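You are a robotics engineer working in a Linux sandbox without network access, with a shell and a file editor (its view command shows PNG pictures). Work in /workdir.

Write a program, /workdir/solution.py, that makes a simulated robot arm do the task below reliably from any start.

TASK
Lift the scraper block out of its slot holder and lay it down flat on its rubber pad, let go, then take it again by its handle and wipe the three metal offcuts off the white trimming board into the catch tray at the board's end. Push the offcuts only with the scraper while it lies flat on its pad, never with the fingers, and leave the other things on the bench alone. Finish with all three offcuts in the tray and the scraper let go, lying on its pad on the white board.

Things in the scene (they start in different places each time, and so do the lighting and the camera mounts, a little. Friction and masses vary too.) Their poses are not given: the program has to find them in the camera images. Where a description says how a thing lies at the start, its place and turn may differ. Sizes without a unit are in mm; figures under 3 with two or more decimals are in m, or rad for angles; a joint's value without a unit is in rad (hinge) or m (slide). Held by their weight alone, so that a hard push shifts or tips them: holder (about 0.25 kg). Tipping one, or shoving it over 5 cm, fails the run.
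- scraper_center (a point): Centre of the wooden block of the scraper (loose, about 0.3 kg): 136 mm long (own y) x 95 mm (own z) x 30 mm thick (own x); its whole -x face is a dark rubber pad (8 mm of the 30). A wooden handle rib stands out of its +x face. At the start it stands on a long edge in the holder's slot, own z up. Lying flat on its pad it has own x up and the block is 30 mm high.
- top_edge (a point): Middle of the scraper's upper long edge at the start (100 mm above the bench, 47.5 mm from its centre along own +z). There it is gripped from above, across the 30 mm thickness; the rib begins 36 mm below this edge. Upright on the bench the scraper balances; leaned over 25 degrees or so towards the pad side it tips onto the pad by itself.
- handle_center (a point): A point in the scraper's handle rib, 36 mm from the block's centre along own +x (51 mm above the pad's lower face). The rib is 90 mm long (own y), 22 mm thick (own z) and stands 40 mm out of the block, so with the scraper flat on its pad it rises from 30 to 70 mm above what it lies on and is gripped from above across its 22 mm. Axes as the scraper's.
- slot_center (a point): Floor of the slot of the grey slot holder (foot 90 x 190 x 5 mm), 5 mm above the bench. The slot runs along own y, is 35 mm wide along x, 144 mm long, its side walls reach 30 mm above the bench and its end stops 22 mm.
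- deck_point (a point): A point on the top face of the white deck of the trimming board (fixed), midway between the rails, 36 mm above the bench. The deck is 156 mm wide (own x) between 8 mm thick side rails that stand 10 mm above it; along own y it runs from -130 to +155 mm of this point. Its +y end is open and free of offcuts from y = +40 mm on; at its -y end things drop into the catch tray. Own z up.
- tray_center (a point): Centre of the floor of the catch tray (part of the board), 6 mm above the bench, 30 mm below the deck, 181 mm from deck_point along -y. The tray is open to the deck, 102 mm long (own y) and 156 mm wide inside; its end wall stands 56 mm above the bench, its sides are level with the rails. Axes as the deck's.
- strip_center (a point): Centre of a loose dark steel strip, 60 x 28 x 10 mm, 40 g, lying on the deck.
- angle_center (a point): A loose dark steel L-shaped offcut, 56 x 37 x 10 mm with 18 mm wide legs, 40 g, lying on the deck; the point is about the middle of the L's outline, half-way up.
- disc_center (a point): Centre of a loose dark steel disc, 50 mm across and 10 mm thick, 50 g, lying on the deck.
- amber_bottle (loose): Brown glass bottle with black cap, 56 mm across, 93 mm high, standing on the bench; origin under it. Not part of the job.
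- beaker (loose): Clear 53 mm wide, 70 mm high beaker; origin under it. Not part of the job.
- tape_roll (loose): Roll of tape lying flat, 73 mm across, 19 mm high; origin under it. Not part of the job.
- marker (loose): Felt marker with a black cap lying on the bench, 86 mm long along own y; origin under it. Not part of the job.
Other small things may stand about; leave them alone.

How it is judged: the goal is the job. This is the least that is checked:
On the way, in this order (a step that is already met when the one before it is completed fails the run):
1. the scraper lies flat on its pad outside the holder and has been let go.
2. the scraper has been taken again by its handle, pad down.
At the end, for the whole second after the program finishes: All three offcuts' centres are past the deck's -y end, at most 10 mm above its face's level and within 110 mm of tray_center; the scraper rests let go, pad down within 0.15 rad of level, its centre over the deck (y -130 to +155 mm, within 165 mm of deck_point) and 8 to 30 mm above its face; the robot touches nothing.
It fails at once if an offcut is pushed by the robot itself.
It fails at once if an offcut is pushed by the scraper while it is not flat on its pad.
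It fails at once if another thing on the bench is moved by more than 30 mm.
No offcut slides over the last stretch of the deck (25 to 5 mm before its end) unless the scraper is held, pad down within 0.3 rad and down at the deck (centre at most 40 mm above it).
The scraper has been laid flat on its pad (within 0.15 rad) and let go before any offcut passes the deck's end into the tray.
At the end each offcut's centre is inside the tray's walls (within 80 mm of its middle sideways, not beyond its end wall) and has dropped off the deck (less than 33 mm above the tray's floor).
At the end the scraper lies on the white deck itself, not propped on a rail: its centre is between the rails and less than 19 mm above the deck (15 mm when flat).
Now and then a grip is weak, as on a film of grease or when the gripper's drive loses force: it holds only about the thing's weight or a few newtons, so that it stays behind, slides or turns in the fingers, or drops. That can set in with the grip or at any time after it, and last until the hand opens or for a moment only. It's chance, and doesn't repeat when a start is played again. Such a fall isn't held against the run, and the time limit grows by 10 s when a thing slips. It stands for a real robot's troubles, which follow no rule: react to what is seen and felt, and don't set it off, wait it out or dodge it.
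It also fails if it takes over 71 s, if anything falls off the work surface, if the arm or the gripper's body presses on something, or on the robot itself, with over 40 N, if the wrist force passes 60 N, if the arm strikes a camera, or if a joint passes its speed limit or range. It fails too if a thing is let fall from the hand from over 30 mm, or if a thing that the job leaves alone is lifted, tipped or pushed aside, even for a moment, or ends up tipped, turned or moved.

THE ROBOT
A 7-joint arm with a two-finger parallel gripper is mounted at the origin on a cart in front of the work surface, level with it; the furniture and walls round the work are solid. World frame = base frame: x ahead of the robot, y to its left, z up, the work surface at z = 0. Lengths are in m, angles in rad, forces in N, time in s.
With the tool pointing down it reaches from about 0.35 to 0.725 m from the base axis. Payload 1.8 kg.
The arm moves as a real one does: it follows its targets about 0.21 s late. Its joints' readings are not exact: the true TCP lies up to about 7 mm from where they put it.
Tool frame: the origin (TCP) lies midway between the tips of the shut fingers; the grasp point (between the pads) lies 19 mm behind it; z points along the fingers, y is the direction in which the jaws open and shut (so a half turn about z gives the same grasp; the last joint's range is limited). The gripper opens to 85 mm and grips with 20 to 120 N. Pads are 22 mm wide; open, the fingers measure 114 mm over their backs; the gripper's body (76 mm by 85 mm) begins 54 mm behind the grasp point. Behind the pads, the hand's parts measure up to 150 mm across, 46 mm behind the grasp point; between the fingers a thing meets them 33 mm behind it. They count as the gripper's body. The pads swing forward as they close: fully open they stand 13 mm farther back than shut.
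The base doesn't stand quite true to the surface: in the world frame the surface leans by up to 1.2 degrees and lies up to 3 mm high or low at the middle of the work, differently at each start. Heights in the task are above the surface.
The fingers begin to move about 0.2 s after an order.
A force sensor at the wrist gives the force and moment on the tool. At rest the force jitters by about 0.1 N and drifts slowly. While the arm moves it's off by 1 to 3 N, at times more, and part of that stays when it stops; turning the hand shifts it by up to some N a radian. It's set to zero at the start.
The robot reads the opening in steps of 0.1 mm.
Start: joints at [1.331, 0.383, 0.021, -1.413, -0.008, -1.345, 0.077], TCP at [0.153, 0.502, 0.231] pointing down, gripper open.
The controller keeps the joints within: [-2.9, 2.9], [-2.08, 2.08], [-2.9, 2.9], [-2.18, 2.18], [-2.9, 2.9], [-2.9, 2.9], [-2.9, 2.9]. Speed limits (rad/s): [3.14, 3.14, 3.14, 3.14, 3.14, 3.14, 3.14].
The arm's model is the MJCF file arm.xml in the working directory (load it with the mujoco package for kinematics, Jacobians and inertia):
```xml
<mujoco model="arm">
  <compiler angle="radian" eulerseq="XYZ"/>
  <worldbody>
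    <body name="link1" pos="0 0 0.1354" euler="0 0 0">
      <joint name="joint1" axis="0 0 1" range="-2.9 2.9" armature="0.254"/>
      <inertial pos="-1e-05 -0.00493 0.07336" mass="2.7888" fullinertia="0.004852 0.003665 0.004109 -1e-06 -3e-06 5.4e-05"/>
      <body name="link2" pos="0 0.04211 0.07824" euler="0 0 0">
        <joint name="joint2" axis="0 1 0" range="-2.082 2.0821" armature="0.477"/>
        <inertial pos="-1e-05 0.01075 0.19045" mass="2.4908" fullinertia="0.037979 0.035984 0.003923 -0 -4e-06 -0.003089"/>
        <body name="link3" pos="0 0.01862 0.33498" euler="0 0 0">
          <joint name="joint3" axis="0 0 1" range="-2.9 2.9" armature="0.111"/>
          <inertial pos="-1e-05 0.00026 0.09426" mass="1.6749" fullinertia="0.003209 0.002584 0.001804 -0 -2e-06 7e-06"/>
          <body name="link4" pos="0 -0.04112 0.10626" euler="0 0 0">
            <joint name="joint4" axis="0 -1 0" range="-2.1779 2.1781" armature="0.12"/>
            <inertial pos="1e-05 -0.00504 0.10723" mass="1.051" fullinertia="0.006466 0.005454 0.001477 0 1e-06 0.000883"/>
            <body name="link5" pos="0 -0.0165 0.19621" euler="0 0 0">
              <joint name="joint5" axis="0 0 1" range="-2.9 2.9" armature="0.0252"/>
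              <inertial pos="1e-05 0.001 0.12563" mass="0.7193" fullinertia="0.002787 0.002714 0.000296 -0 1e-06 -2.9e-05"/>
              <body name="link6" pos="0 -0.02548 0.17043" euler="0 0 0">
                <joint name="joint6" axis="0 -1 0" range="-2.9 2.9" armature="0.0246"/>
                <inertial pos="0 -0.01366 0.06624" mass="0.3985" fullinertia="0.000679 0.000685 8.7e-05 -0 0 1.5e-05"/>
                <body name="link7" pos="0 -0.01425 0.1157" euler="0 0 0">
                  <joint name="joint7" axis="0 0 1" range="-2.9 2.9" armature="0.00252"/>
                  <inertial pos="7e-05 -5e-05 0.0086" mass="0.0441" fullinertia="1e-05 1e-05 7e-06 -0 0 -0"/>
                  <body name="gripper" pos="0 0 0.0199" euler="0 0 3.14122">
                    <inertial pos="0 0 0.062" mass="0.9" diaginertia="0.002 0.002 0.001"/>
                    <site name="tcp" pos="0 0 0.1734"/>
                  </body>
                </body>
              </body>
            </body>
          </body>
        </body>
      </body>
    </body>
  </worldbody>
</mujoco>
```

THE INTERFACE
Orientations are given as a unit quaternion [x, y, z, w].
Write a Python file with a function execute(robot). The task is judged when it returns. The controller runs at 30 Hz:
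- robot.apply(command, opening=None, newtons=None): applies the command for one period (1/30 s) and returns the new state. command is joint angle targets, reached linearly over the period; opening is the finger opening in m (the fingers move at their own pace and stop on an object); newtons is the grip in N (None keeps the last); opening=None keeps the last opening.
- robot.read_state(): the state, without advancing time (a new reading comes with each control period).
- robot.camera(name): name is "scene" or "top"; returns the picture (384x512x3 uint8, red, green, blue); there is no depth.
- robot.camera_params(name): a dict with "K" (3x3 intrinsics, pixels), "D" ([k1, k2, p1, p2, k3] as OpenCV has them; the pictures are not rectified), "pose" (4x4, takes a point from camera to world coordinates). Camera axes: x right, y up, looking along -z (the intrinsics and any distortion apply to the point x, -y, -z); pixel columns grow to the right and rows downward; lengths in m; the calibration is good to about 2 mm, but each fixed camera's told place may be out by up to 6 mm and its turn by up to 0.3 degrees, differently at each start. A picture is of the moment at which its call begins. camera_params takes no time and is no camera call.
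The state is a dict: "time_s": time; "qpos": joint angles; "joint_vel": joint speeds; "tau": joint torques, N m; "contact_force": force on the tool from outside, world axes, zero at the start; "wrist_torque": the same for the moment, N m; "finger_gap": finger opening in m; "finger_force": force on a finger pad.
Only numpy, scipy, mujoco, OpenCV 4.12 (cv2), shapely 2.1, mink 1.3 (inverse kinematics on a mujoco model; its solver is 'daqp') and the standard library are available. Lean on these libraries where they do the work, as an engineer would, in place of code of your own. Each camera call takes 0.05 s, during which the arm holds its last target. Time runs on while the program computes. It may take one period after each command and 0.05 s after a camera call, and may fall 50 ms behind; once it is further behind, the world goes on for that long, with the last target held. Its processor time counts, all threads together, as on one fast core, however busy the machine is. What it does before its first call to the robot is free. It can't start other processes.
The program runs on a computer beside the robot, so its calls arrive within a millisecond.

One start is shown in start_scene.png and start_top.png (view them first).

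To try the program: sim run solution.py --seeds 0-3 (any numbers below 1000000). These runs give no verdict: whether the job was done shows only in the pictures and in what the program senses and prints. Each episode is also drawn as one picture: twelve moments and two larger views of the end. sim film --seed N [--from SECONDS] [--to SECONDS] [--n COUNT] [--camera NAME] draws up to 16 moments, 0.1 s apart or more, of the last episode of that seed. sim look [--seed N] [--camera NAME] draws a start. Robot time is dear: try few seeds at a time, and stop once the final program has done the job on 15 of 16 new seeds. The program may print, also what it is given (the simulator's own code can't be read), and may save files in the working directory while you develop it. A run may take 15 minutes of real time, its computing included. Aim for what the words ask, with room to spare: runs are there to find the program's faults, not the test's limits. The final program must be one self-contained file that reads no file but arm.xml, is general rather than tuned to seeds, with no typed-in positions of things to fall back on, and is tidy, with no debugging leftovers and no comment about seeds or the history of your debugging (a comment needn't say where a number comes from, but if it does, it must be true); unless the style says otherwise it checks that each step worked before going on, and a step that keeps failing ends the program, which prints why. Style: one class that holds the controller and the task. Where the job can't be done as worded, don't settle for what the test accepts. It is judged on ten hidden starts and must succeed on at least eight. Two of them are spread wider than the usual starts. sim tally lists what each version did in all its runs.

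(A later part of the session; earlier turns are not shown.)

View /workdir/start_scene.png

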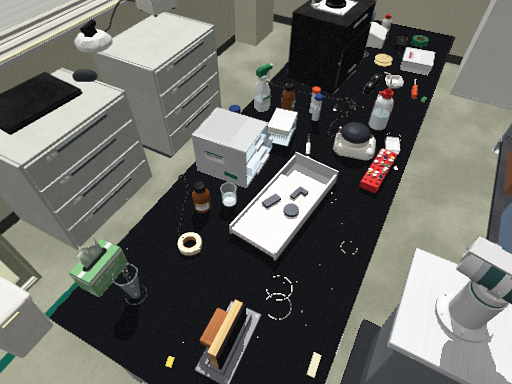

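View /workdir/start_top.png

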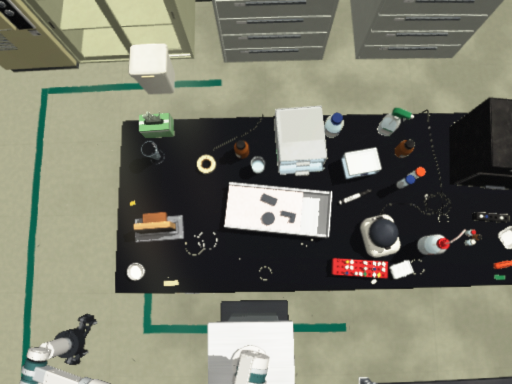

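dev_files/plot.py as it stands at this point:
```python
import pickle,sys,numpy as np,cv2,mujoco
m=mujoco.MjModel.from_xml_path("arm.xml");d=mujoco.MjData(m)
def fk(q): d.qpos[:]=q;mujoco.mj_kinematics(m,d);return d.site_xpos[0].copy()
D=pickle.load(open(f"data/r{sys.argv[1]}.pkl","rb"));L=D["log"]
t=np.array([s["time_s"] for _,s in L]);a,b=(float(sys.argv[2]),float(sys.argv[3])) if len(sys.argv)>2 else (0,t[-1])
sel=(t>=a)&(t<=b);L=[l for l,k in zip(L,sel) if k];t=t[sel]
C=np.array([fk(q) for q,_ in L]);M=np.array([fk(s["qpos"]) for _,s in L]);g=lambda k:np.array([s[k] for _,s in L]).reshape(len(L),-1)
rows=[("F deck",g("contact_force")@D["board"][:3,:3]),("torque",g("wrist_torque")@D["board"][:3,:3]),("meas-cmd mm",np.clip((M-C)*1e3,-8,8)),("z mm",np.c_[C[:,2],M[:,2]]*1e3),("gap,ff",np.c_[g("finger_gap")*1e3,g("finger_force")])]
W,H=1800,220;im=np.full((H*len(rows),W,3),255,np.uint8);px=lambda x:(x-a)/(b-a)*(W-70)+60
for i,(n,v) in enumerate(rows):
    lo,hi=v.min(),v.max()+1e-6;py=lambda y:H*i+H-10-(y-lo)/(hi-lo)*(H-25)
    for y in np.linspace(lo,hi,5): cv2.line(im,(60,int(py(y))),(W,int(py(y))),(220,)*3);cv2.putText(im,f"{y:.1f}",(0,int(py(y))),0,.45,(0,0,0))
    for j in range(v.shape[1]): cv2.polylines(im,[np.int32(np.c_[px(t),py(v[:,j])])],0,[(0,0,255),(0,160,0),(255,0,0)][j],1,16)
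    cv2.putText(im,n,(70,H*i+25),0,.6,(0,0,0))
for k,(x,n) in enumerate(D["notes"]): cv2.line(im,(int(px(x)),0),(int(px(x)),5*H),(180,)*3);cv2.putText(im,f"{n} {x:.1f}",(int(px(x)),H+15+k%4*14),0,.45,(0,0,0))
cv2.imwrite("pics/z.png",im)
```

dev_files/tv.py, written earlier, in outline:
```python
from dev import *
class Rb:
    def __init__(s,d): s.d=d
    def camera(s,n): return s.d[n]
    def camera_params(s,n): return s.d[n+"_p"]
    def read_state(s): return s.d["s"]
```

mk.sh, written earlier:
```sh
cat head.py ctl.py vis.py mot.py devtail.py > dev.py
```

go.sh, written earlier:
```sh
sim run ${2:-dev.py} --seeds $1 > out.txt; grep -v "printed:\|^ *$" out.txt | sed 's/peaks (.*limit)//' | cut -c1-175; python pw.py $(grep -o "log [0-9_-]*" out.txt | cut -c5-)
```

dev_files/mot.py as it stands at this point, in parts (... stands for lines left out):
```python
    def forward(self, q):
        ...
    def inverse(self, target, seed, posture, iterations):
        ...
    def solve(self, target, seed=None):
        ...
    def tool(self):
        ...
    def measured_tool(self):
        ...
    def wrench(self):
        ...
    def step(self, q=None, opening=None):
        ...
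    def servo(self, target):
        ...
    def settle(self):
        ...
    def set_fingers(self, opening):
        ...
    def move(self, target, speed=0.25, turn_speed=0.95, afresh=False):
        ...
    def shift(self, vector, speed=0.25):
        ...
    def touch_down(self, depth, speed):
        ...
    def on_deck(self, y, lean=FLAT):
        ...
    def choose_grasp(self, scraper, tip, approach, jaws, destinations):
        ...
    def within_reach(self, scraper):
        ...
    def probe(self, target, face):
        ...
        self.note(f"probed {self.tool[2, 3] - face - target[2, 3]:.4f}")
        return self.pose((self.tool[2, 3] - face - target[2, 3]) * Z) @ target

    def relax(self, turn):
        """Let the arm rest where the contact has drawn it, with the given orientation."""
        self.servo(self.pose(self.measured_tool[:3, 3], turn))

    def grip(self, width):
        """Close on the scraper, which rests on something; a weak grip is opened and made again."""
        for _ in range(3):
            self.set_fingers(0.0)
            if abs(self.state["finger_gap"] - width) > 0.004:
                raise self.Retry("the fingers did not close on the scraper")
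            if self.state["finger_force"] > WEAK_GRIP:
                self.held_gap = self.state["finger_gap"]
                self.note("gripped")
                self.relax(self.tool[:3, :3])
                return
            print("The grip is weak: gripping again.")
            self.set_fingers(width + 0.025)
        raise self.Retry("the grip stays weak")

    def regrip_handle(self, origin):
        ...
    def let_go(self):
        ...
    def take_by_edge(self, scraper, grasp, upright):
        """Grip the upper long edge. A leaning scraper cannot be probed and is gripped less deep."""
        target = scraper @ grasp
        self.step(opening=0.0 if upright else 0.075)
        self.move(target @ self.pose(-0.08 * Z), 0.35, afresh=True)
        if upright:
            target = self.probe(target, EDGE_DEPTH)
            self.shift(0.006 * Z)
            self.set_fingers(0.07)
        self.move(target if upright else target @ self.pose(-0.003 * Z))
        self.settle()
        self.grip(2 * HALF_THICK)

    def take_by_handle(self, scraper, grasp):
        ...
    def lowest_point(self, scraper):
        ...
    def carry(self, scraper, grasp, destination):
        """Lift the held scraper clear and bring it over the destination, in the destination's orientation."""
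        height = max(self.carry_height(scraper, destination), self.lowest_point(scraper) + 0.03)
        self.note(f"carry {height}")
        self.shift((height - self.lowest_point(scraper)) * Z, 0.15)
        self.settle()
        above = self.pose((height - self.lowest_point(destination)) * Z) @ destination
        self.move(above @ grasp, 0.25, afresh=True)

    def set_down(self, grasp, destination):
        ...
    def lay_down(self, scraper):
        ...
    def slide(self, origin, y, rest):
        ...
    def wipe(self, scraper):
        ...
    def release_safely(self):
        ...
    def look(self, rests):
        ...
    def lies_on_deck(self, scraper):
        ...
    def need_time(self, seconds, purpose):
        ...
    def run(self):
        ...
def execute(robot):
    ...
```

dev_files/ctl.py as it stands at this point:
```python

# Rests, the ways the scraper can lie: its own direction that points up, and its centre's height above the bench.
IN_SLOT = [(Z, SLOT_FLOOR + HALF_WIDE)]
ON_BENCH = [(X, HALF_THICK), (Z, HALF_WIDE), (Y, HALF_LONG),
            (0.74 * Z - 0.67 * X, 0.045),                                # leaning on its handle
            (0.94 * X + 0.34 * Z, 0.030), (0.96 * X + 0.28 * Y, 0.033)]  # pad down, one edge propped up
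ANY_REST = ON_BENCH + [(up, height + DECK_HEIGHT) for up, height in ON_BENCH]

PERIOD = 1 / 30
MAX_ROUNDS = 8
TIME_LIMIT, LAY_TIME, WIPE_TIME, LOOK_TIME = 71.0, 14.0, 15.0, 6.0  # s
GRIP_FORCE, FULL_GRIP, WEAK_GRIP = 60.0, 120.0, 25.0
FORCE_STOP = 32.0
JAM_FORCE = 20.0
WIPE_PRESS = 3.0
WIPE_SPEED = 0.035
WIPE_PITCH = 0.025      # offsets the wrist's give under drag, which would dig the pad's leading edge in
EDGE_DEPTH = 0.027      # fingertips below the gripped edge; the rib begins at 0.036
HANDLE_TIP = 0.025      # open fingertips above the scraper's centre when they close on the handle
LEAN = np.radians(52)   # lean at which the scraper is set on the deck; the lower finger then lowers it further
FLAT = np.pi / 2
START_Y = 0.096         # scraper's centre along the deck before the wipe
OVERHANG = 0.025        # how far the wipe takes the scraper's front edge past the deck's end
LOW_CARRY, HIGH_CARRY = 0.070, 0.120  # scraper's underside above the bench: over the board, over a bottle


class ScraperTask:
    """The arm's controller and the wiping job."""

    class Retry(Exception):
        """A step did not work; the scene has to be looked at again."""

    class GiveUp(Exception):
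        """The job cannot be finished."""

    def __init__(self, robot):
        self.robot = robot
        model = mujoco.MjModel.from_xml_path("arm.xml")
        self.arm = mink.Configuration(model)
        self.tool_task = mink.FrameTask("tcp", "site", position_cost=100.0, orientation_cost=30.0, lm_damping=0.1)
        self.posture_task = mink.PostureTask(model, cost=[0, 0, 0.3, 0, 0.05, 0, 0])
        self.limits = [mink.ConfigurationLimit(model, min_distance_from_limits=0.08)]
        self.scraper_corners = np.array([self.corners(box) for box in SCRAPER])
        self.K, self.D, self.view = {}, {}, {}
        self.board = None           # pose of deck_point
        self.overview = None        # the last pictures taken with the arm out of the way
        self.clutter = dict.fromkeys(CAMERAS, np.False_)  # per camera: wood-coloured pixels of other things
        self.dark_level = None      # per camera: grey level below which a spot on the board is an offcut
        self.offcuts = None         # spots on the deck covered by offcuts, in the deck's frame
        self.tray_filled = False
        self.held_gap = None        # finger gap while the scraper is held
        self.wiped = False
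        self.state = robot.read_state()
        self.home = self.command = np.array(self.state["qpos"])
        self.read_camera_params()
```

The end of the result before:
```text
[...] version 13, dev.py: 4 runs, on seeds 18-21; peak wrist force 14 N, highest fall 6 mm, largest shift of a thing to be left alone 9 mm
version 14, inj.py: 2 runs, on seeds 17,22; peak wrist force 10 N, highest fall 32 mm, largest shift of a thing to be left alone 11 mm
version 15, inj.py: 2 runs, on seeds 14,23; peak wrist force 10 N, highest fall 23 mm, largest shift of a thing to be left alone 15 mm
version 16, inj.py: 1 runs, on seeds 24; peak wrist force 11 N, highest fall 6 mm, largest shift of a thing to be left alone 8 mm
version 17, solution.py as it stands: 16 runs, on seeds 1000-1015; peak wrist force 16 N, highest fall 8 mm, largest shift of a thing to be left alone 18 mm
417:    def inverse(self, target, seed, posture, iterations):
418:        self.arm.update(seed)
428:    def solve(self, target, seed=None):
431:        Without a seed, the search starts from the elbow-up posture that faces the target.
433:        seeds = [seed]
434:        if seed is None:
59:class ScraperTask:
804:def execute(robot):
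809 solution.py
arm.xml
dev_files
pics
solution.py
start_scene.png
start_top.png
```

```bash
cd /workdir; sim tally; mv dev_files/* .; rmdir dev_files; python plot.py 598_-103 4 10.5; cp pics/z.png pics/p.png; python plot.py 514_-96 4 10.5
```

View /workdir/pics/p.png

View /workdir/pics/z.png

```text
versions 1-5: 33 runs
version 6, inj.py: 2 runs, on seeds 8-9; peak wrist force 25 N, highest fall 26 mm, largest shift of a thing to be left alone 3 mm
version 7, inj.py: 2 runs, on seeds 10,12; peak wrist force 11 N, highest fall 48 mm, largest shift of a thing to be left alone 76 mm
version 8, dev.py: 2 runs, on seeds 8-9; peak wrist force 11 N, highest fall 6 mm, largest shift of a thing to be left alone 3 mm
version 9, inj.py: 1 runs, on seeds 13; peak wrist force 8 N, highest fall 4 mm, largest shift of a thing to be left alone 9 mm
version 10, inj.py: 1 runs, on seeds 14; peak wrist force 10 N, highest fall 8 mm, largest shift of a thing to be left alone 4 mm
version 11, inj.py: 1 runs, on seeds 15; peak wrist force 11 N, highest fall 6 mm, largest shift of a thing to be left alone 7 mm
version 12, inj.py: 2 runs, on seeds 16-17; peak wrist force 8 N, highest fall 28 mm, largest shift of a thing to be left alone 11 mm
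version 13, dev.py: 4 runs, on seeds 18-21; peak wrist force 14 N, highest fall 6 mm, largest shift of a thing to be left alone 9 mm
version 14, inj.py: 2 runs, on seeds 17,22; peak wrist force 10 N, highest fall 32 mm, largest shift of a thing to be left alone 11 mm
version 15, inj.py: 2 runs, on seeds 14,23; peak wrist force 10 N, highest fall 23 mm, largest shift of a thing to be left alone 15 mm
version 16, inj.py: 1 runs, on seeds 24; peak wrist force 11 N, highest fall 6 mm, largest shift of a thing to be left alone 8 mm
version 17, solution.py as it stands: 16 runs, on seeds 1000-1015; peak wrist force 16 N, highest fall 8 mm, largest shift of a thing to be left alone 18 mm
```

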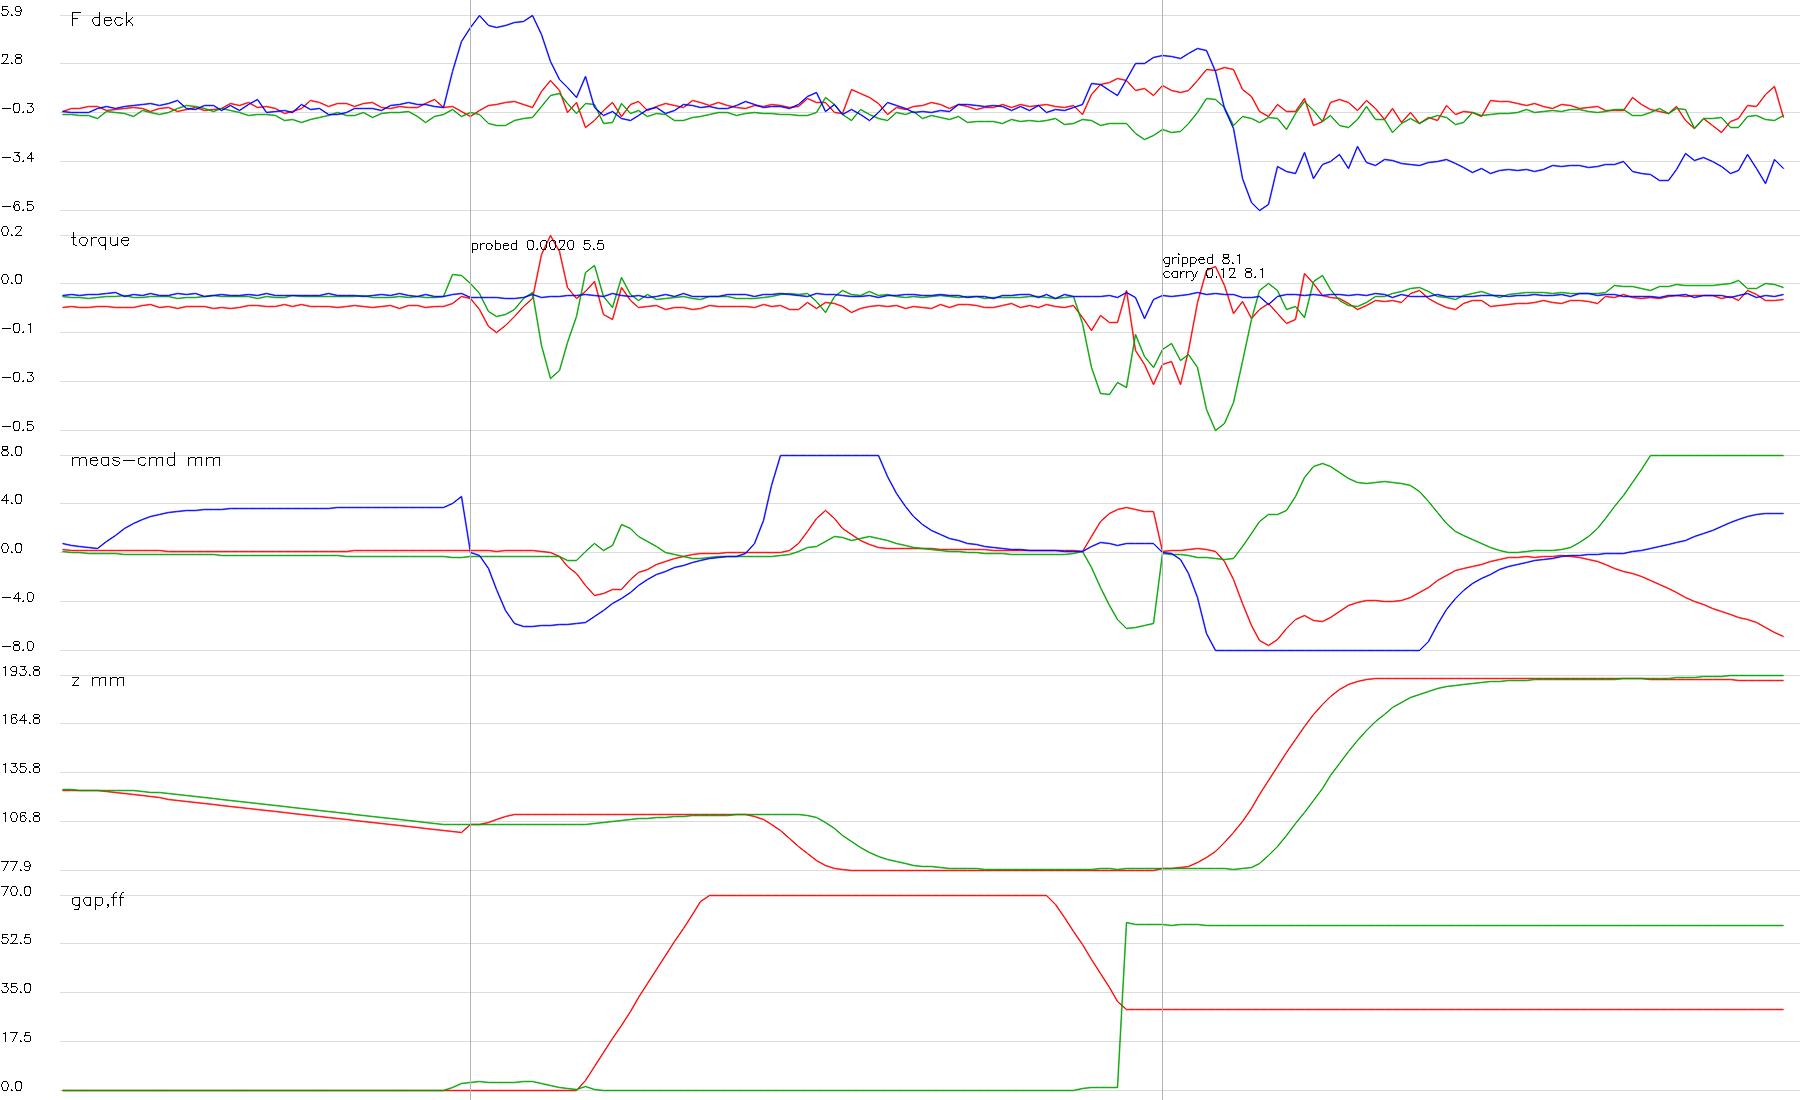

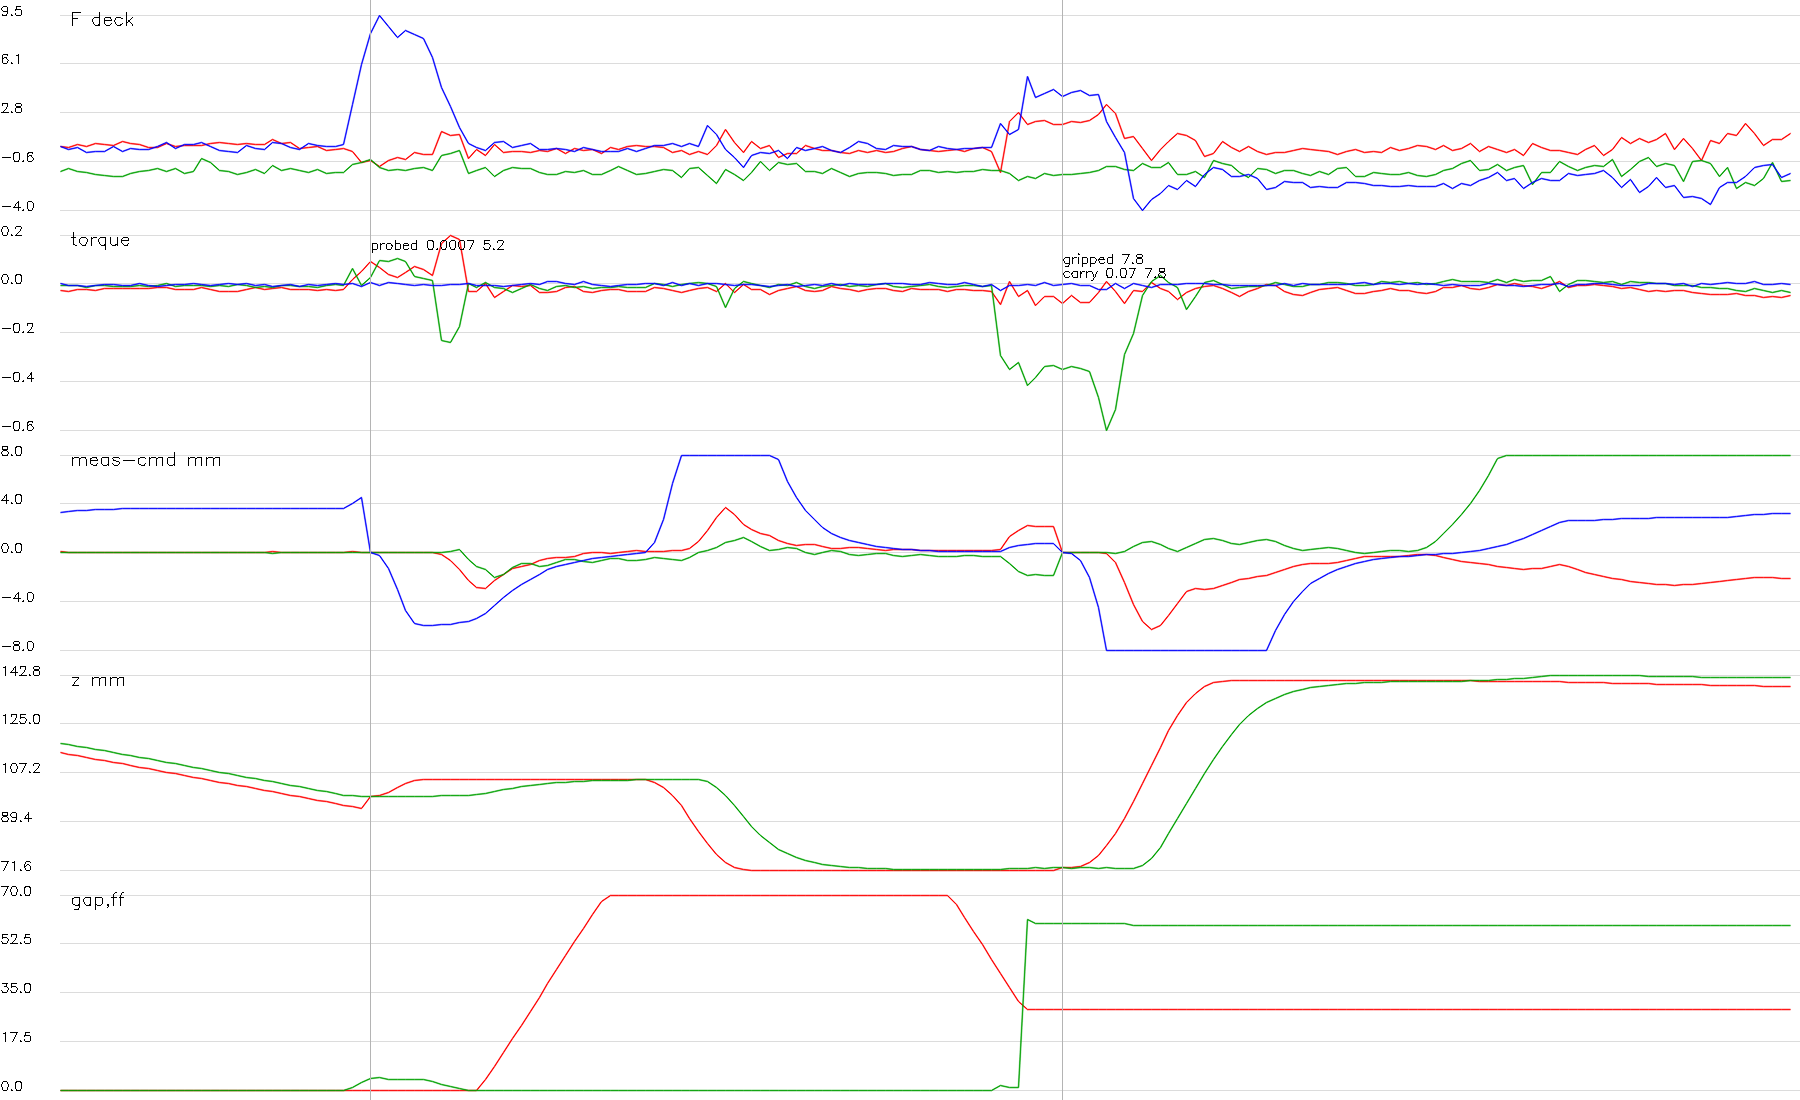

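```bash
cd /workdir; cat > t8.py <<'E'
from tv import *
import glob
for f in sorted(glob.glob("data/r*.pkl"))[:14]:
    D=pickle.load(open(f,"rb"));L=D["log"];rb=Rb({n+"_p":D["params"][n] for n in CAMERAS});rb.d["s"]=L[0][1];t=Dev(rb)
    i=[k for k,(_,s) in enumerate(L) if s["finger_force"]>30][0];R=t.forward(L[i][0])[:3,:3]
    T=np.array([s["wrist_torque"]@R[:,0] for _,s in L[i-14:i]]);F=np.array([s["contact_force"]@R[:,1] for _,s in L[i-14:i]])
    print(f[6:-4],"sd",T[:6].std().round(3),"\n  gap",np.round([s["finger_gap"]*1e3 for _,s in L[i-8:i]]),"ff",np.round([s["finger_force"] for _,s in L[i-8:i]],2),"\n  T",(T-T[:6].mean())[6:].round(2),"F",(F-F[:6].mean())[6:].round(1))
E
python t8.py
```

```text
457_-26 sd 0.005 
  gap [66. 62. 57. 52. 47. 42. 37. 32.] ff [0.   0.   0.   0.   0.   1.34 0.6  0.64] 
  T [0.01 0.   0.   0.02 0.01 0.23 0.22 0.3 ] F [-0.  -0.2 -0.  -0.1 -0.1  1.4 -0.7 -1.8]
470_-13 sd 0.003 
  gap [66. 62. 57. 52. 47. 42. 37. 32.] ff [0.   0.   0.   0.   0.   0.   0.   0.75] 
  T [ 0.   -0.    0.    0.    0.    0.   -0.    0.13] F [ 0.2  0.1  0.2  0.3  0.3  0.2 -0.   0.4]
473_-80 sd 0.006 
  gap [66. 62. 57. 52. 47. 42. 37. 32.] ff [0.   0.   0.   0.   1.38 0.99 0.94 0.85] 
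  T [ 0.   -0.   -0.   -0.    0.25  0.39  0.42  0.25] F [ 0.1 -0.1  0.1  0.2  1.8 -1.5 -2.4 -0.8]
489_-40 sd 0.003 
  gap [66. 62. 57. 52. 47. 42. 37. 32.] ff [0.   0.   0.   0.   0.   0.19 1.23 1.16] 
  T [-0.   -0.01 -0.   -0.01  0.01  0.22  0.55  0.24] F [-0.1 -0.2 -0.2 -0.1 -0.  -2.5 -3.1 -1.1]
494_-22 sd 0.002 
  gap [66. 62. 57. 52. 47. 42. 37. 32.] ff [0.   0.   0.   0.   0.   0.   0.   0.12] 
  T [-0.    0.    0.01  0.01  0.01  0.01 -0.    0.17] F [ 0.   0.1 -0.3 -0.  -0.1 -0.   0.1 -1.9]
502_52 sd 0.005 
  gap [66. 62. 57. 52. 47. 42. 37. 32.] ff [0.   0.   0.   0.   0.   0.   0.   0.64] 
  T [-0.01 -0.01 -0.01 -0.01 -0.01 -0.01 -0.01  0.1 ] F [-0.1 -0.1 -0.3 -0.4 -0.3 -0.2  0.1  1.6]
504_50 sd 0.002 
  gap [66. 62. 57. 52. 47. 42. 37. 32.] ff [0.   0.   0.   0.   0.   0.   0.   0.66] 
  T [-0.   -0.01 -0.   -0.01  0.   -0.01 -0.01  0.14] F [-0.1 -0.1 -0.3 -0.4 -0.3 -0.2 -0.3  0.2]
511_-111 sd 0.003 
  gap [66. 62. 57. 52. 47. 42. 37. 32.] ff [0.   0.   0.   0.   0.   0.   0.   1.02] 
  T [ 0.    0.    0.    0.   -0.   -0.    0.06  0.37] F [-0.1 -0.1 -0.  -0.  -0.2  0.  -1.  -1.8]
514_-96 sd 0.005 
  gap [66. 62. 57. 52. 47. 42. 37. 32.] ff [0.   0.   0.   0.   0.   1.71 0.83 0.72] 
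  T [ 0.   -0.01 -0.   -0.   -0.    0.31  0.35  0.33] F [ 0.   0.2 -0.  -0.1  0.2  1.5 -1.9 -2.6]
521_-97 sd 0.002 
  gap [66. 62. 57. 52. 47. 42. 37. 32.] ff [0.   0.   0.   0.   0.   0.   0.   1.13] 
  T [-0.    0.   -0.    0.   -0.   -0.01  0.    0.31] F [ 0.2  0.1 -0.   0.3  0.  -0.1 -0.1 -0.7]
527_-47 sd 0.008 
  gap [66. 62. 57. 52. 47. 42. 37. 32.] ff [0.   0.   0.   0.   0.   0.47 0.87 0.83] 
  T [-0.    0.   -0.01  0.    0.01  0.18  0.4   0.35] F [ 0.1  0.3  0.2  0.2  0.  -0.4 -2.  -1.5]
537_-60 sd 0.004 
  gap [66. 62. 57. 52. 47. 42. 37. 32.] ff [0.   0.   0.   0.   0.   1.4  1.18 0.81] 
  T [ 0.    0.   -0.   -0.01 -0.01  0.25  0.57  0.32] F [ 0.1 -0.1 -0.   0.1  0.   1.3 -3.3 -1.8]
540_-103 sd 0.011 
  gap [66. 62. 57. 52. 47. 42. 37. 32.] ff [0.   0.   0.   0.   0.   0.   0.   0.69] 
  T [-0.    0.01  0.02  0.01  0.02  0.01  0.01  0.27] F [ 0.1 -0.1 -0.1  0.   0.2  0.1  0.  -1.5]
541_-26 sd 0.001 
  gap [66. 62. 57. 52. 47. 42. 37. 32.] ff [0.   0.   0.   0.   0.   0.   0.   0.54] 
  T [-0.    0.    0.    0.   -0.   -0.    0.    0.08] F [-0.2 -0.2 -0.3 -0.3 -0.1 -0.1  0.   0.5]
```

```bash
cd /workdir; python - <<'E'
s=open("mot.py").read()
s=s.replace('''    def grip(self, width):''','''    def centre_on(self, width):
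        """Close slowly until one finger touches, then move the hand so that both will arrive together."""
        rest, axes = self.settle(), self.tool[:3, :3]
        opening, gaps = self.state["finger_gap"], []
        for _ in range(round(2.0 / PERIOD)):
            opening = max(width, opening - 0.028 * PERIOD)
            self.step(opening=opening)
            moment = (self.wrench - rest)[3:] @ axes[:, 0]
            gaps = gaps + [self.state["finger_gap"]] if abs(moment) > TOUCH_MOMENT else []
            if len(gaps) == 2:
                self.note(f"centre {gaps[0]:.4f} {moment:.2f}")
                self.step(opening=gaps[0] + 0.006)
                self.shift(-np.sign(moment) * (gaps[0] - width) / 2 * axes[:, 1], 0.02)
                self.settle()
                return
            if self.state["finger_gap"] < width + 0.002:
                return

    def grip(self, width):''')
s=s.replace('''            self.shift(0.006 * Z)
            self.set_fingers(0.07)
        self.move(target if upright else target @ self.pose(-0.003 * Z))
        self.settle()
''','''            self.shift(0.005 * Z, 0.012)
            self.set_fingers(0.07)
            self.move(target)
            self.centre_on(2 * HALF_THICK)
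        else:
            self.move(target @ self.pose(-0.003 * Z))
            self.settle()
''')
s=s.replace('''        height = max(self.carry_height(scraper, destination), self.lowest_point(scraper) + 0.03)
''','''        height = max(self.carry_height(scraper, destination), self.lowest_point(scraper) + SLOT_CLEAR)
''').replace('''        self.shift((height - self.lowest_point(scraper)) * Z, 0.15)
        self.settle()
''','''        self.shift(SLOT_CLEAR * Z, 0.022)  # slowly: a brisk start swings the hand sideways and drags the holder
        self.shift((height - self.lowest_point(scraper) - SLOT_CLEAR) * Z, 0.15)
        self.settle()
''')
open("mot.py","w").write(s)
s=open("ctl.py").read()
s=s.replace("WIPE_PRESS =","TOUCH_MOMENT = 0.035    # N m at the wrist that tell of a finger's first touch\nWIPE_PRESS =").replace("LOW_CARRY,","SLOT_CLEAR = 0.032      # lift that takes the scraper out of the slot\nLOW_CARRY,")
open("ctl.py","w").write(s)
E
sh mk.sh; sh go.sh 19,20,1,1008 | grep "ran\|centre\|Try\|DONE\|log\|wrist\|rror"; sim tally | tail -1; python plot.py 598_-103 4 13
```

View /workdir/pics/z.png

```text
seed 19: ran (45.3 s, 1.07 s of it while the program computed)
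  : {'wrist_N': 8.35, 'joint_speed': 0.46}
    9.2 centre 0.0514 0.05 F[ 0.6 -0.5  0.2] gap50.5 ff0
    DONE
    log 598_-103
seed 20: ran (41.63 s, 0.86 s of it while the program computed)
  : {'wrist_N': 12.78, 'joint_speed': 0.51}
    8.9 centre 0.0421 0.16 F[ 1.  -0.9  0.7] gap41.1 ff0
    DONE
    log 514_-96
seed 1: stopped at 24.87 s: the force at the wrist passed 60 N (24.87 s, 0.77 s of it while the program computed)
  : {'wrist_N': 60.19, 'joint_speed': 0.44}
    8.9 centre 0.0467 0.14 F[-0.   1.2  0.7] gap45.8 ff0
seed 1008: ran (40.93 s, 0.99 s of it while the program computed)
  : {'wrist_N': 14.65, 'joint_speed': 0.44}
    8.7 centre 0.0355 0.26 F[ 1.3 -0.3  0.3] gap34.6 ff1
    DONE
    log 489_-41
The program as it stands hasn't run.
```

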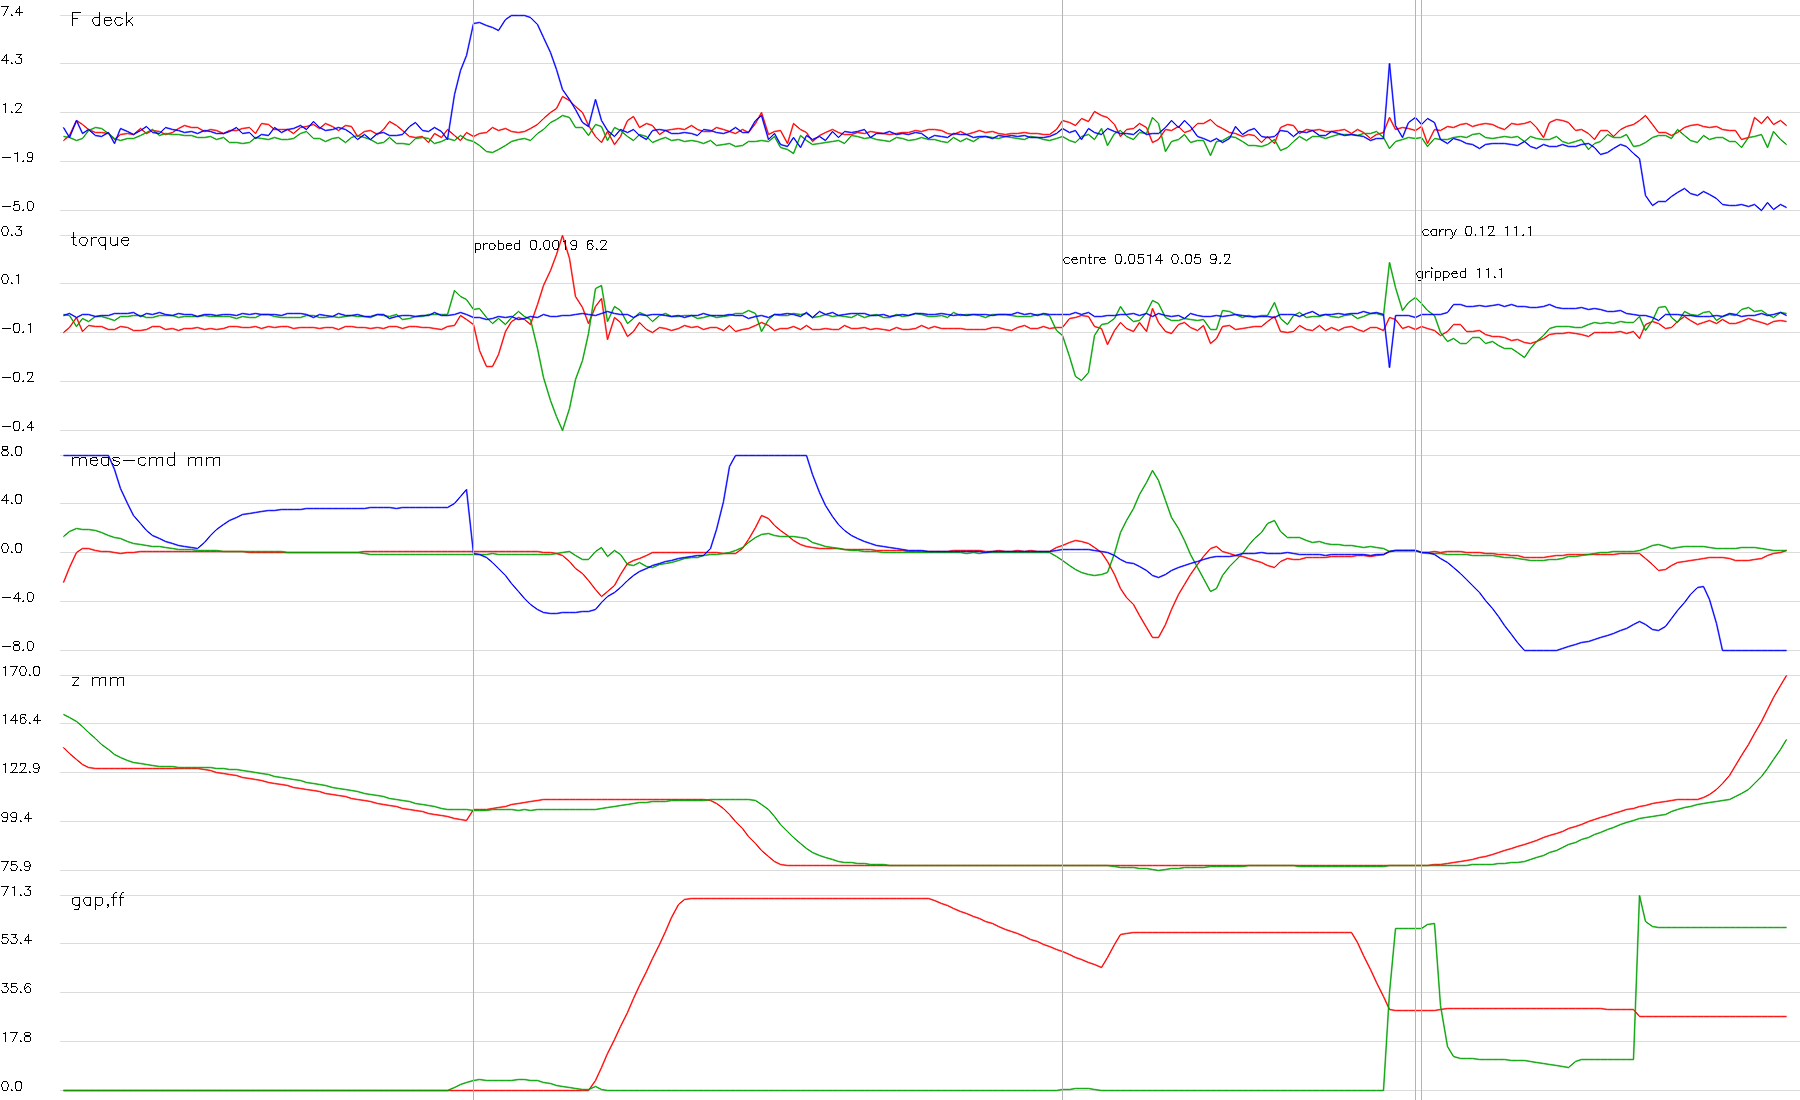

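```bash
cd /workdir; sed -n '/^seed 19/,/^seed 20/p;/^seed 1:/,/^seed 1008/p' out.txt | cut -c1-170; sim tally | tail -2; sim film --seed 1 --from 21 --to 24.9 --n 12
```

```text
seed 19: ran (45.3 s, 1.07 s of it while the program computed)
  peaks (forces smoothed over 0.04 s; joint_speed as a share of its limit): {'wrist_N': 8.35, 'joint_speed': 0.46}
  printed:
    0.0 look deck 699 rear 0.018 tray 15 F[0. 0. 0.] gap85.4 ff0 deck[-133.4  314.4   18.3] x[ 0.88 -0.47  0.01] y[0.474 0.88  0.008] q0.8
    6.2 probed 0.0019 F[-0.5 -0.5  6.9] gap0.0 ff4
    9.2 centre 0.0514 0.05 F[ 0.6 -0.5  0.2] gap50.5 ff0
    11.1 gripped F[-0.  -0.4  0.9] gap28.9 ff59
    11.1 carry 0.12 F[ 0.2 -0.5  0.4] gap28.9 ff59
    18.9 hover F[ 0.3 -0.4 -4. ] gap26.8 ff60 deck[ -3.2 134.7  57.6] x[-0.   0.6  0.8] y[-1.    -0.02   0.013] q0.97
    20.4 hover F[ 0.5  0.3 -3.7] gap26.8 ff60 deck[ -1.  122.5  58.9] x[-0.   0.6  0.8] y[-0.999 -0.029  0.016] q0.98
    21.0 hover F[ 0.3 -0.6 -3.8] gap26.8 ff60 deck[  0.4 114.2  60. ] x[-0.   0.6  0.8] y[-1.    -0.025  0.013] q0.97
    22.9 down F[-1.1 -1.  -0.9] gap26.8 ff60
    25.5 laid F[ 0.2 -0.1 -0.2] gap55.0 ff0 deck[-2.1 97.9 16.1] x[ 0.01 -0.    1.  ] y[-1.    -0.006  0.006] q1.0
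    29.2 probed -0.0014 F[-0.3 -0.4  6.7] gap55.0 ff3
    30.7 gripped F[ 1.5 -2.6  2.8] gap21.2 ff60
    37.2 wiped F[1.5 1.9 0.5] gap21.2 ff60
    43.7 look deck 0 rear -1.000 tray 518 F[-0.7 -0.3  0.2] gap55.0 ff0 deck[  3.7 -59.2  17.1] x[ 0. -0.  1.] y[-1.    -0.011  0.004] q0.98
    DONE
    log 598_-103
seed 20: ran (41.63 s, 0.86 s of it while the program computed)
seed 1: stopped at 24.87 s: the force at the wrist passed 60 N (24.87 s, 0.77 s of it while the program computed)
  peaks (forces smoothed over 0.04 s; joint_speed as a share of its limit): {'wrist_N': 60.19, 'joint_speed': 0.44}
  printed:
    0.0 look deck 742 rear 0.010 tray 303 F[0. 0. 0.] gap85.4 ff0 deck[218.3 242.7  18. ] x[ 0.8  -0.59 -0.  ] y[ 0.595  0.804 -0.004] q0.75
    5.6 probed 0.0006 F[-1.3  2.1  5.5] gap-0.0 ff3
    8.9 centre 0.0467 0.14 F[-0.   1.2  0.7] gap45.8 ff0
    10.1 gripped F[-0.6  1.3  1.5] gap28.9 ff59
    10.2 carry 0.07 F[-0.5  1.4  1.3] gap28.9 ff59
    17.3 hover F[-1.  -0.3 -4. ] gap28.9 ff59 deck[  7.4 124.4  72.3] x[-0.    0.61  0.79] y[-1.    -0.005  0.002] q0.97
    18.7 hover F[-0.2 -0.7 -3.6] gap28.9 ff59 deck[ -0.1 115.7  59. ] x[-0.   0.6  0.8] y[-1.    -0.002 -0.002] q0.96
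    20.5 down F[-0.3 -2.1  1. ] gap28.9 ff60
    23.0 laid F[-0.6  0.  -0.5] gap55.0 ff0 deck[ 1.1 99.4 18.1] x[0.   0.01 1.  ] y[-1.     0.012  0.002] q0.94
seed 1008: ran (40.93 s, 0.99 s of it while the program computed)
seed 19 drawn, picture: /workdir/pics/film_73_19.png
seed 20 drawn, picture: /workdir/pics/film_73_20.png
version 18, dev.py: 4 runs, on seeds 1,19-20,1008; peak wrist force 60 N, highest fall 7 mm, largest shift of a thing to be left alone 0 mm
The program as it stands hasn't run.
picture: /workdir/pics/part_2_1.png
```

View /workdir/pics/part_2_1.png

```bash
cd /workdir; python - <<'E'
from tv import *
D=pickle.load(open("data/r473_-80.pkl","rb"));L=D["log"]
rb=Rb({n+"_p":D["params"][n] for n in CAMERAS});rb.d["s"]=L[0][1];t=Dev(rb);t.board=D["board"]
t.command=[q for q,s in L if s["time_s"]<18.9][-1];print(t.command.round(2),t.tool[:3,3])
sq=t.on_deck(.099);g,_=t.choose_grasp(sq,HANDLE_TIP*X,-X,Z,[t.on_deck(-.107)])
for p in (sq@g@t.pose(-.06*Z),sq@g): print(t.solve(p).round(2))
E
```

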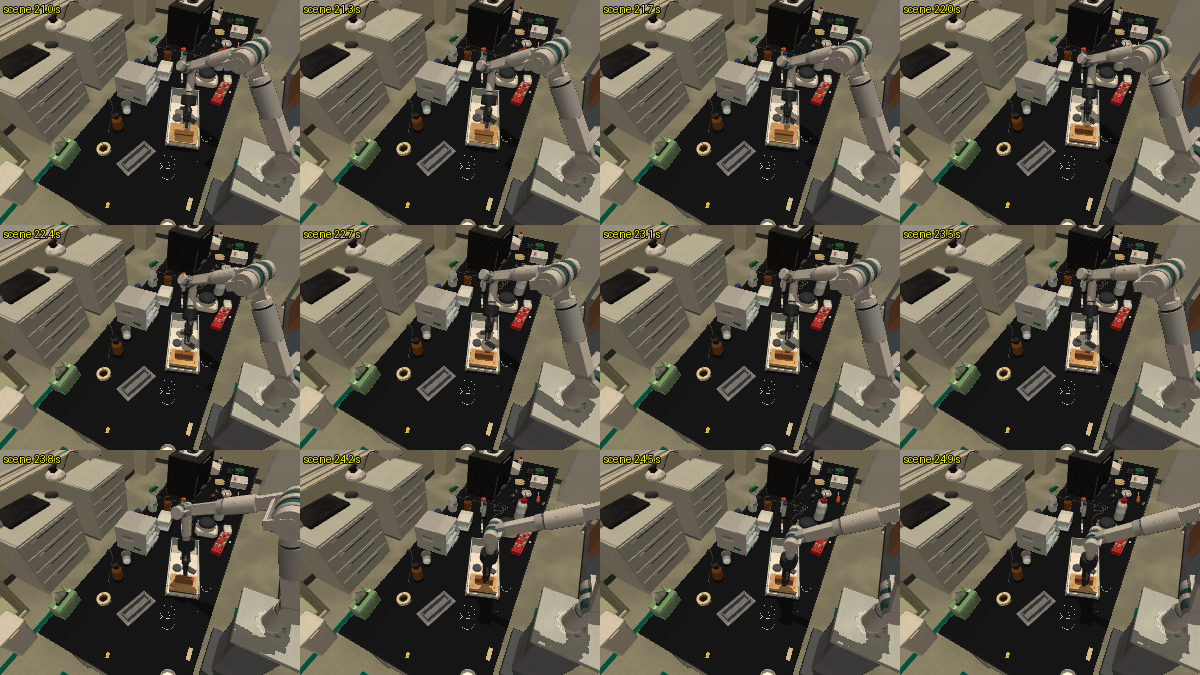

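```text
[-0.42  0.7   0.01 -1.4   0.63 -1.72 -0.86] [ 0.45081837 -0.03289459  0.15679396]
[ 0.11  0.3  -0.   -1.82  0.   -1.03 -0.2 ]
[ 0.11  0.38  0.   -1.9   0.   -0.87 -0.2 ]
```

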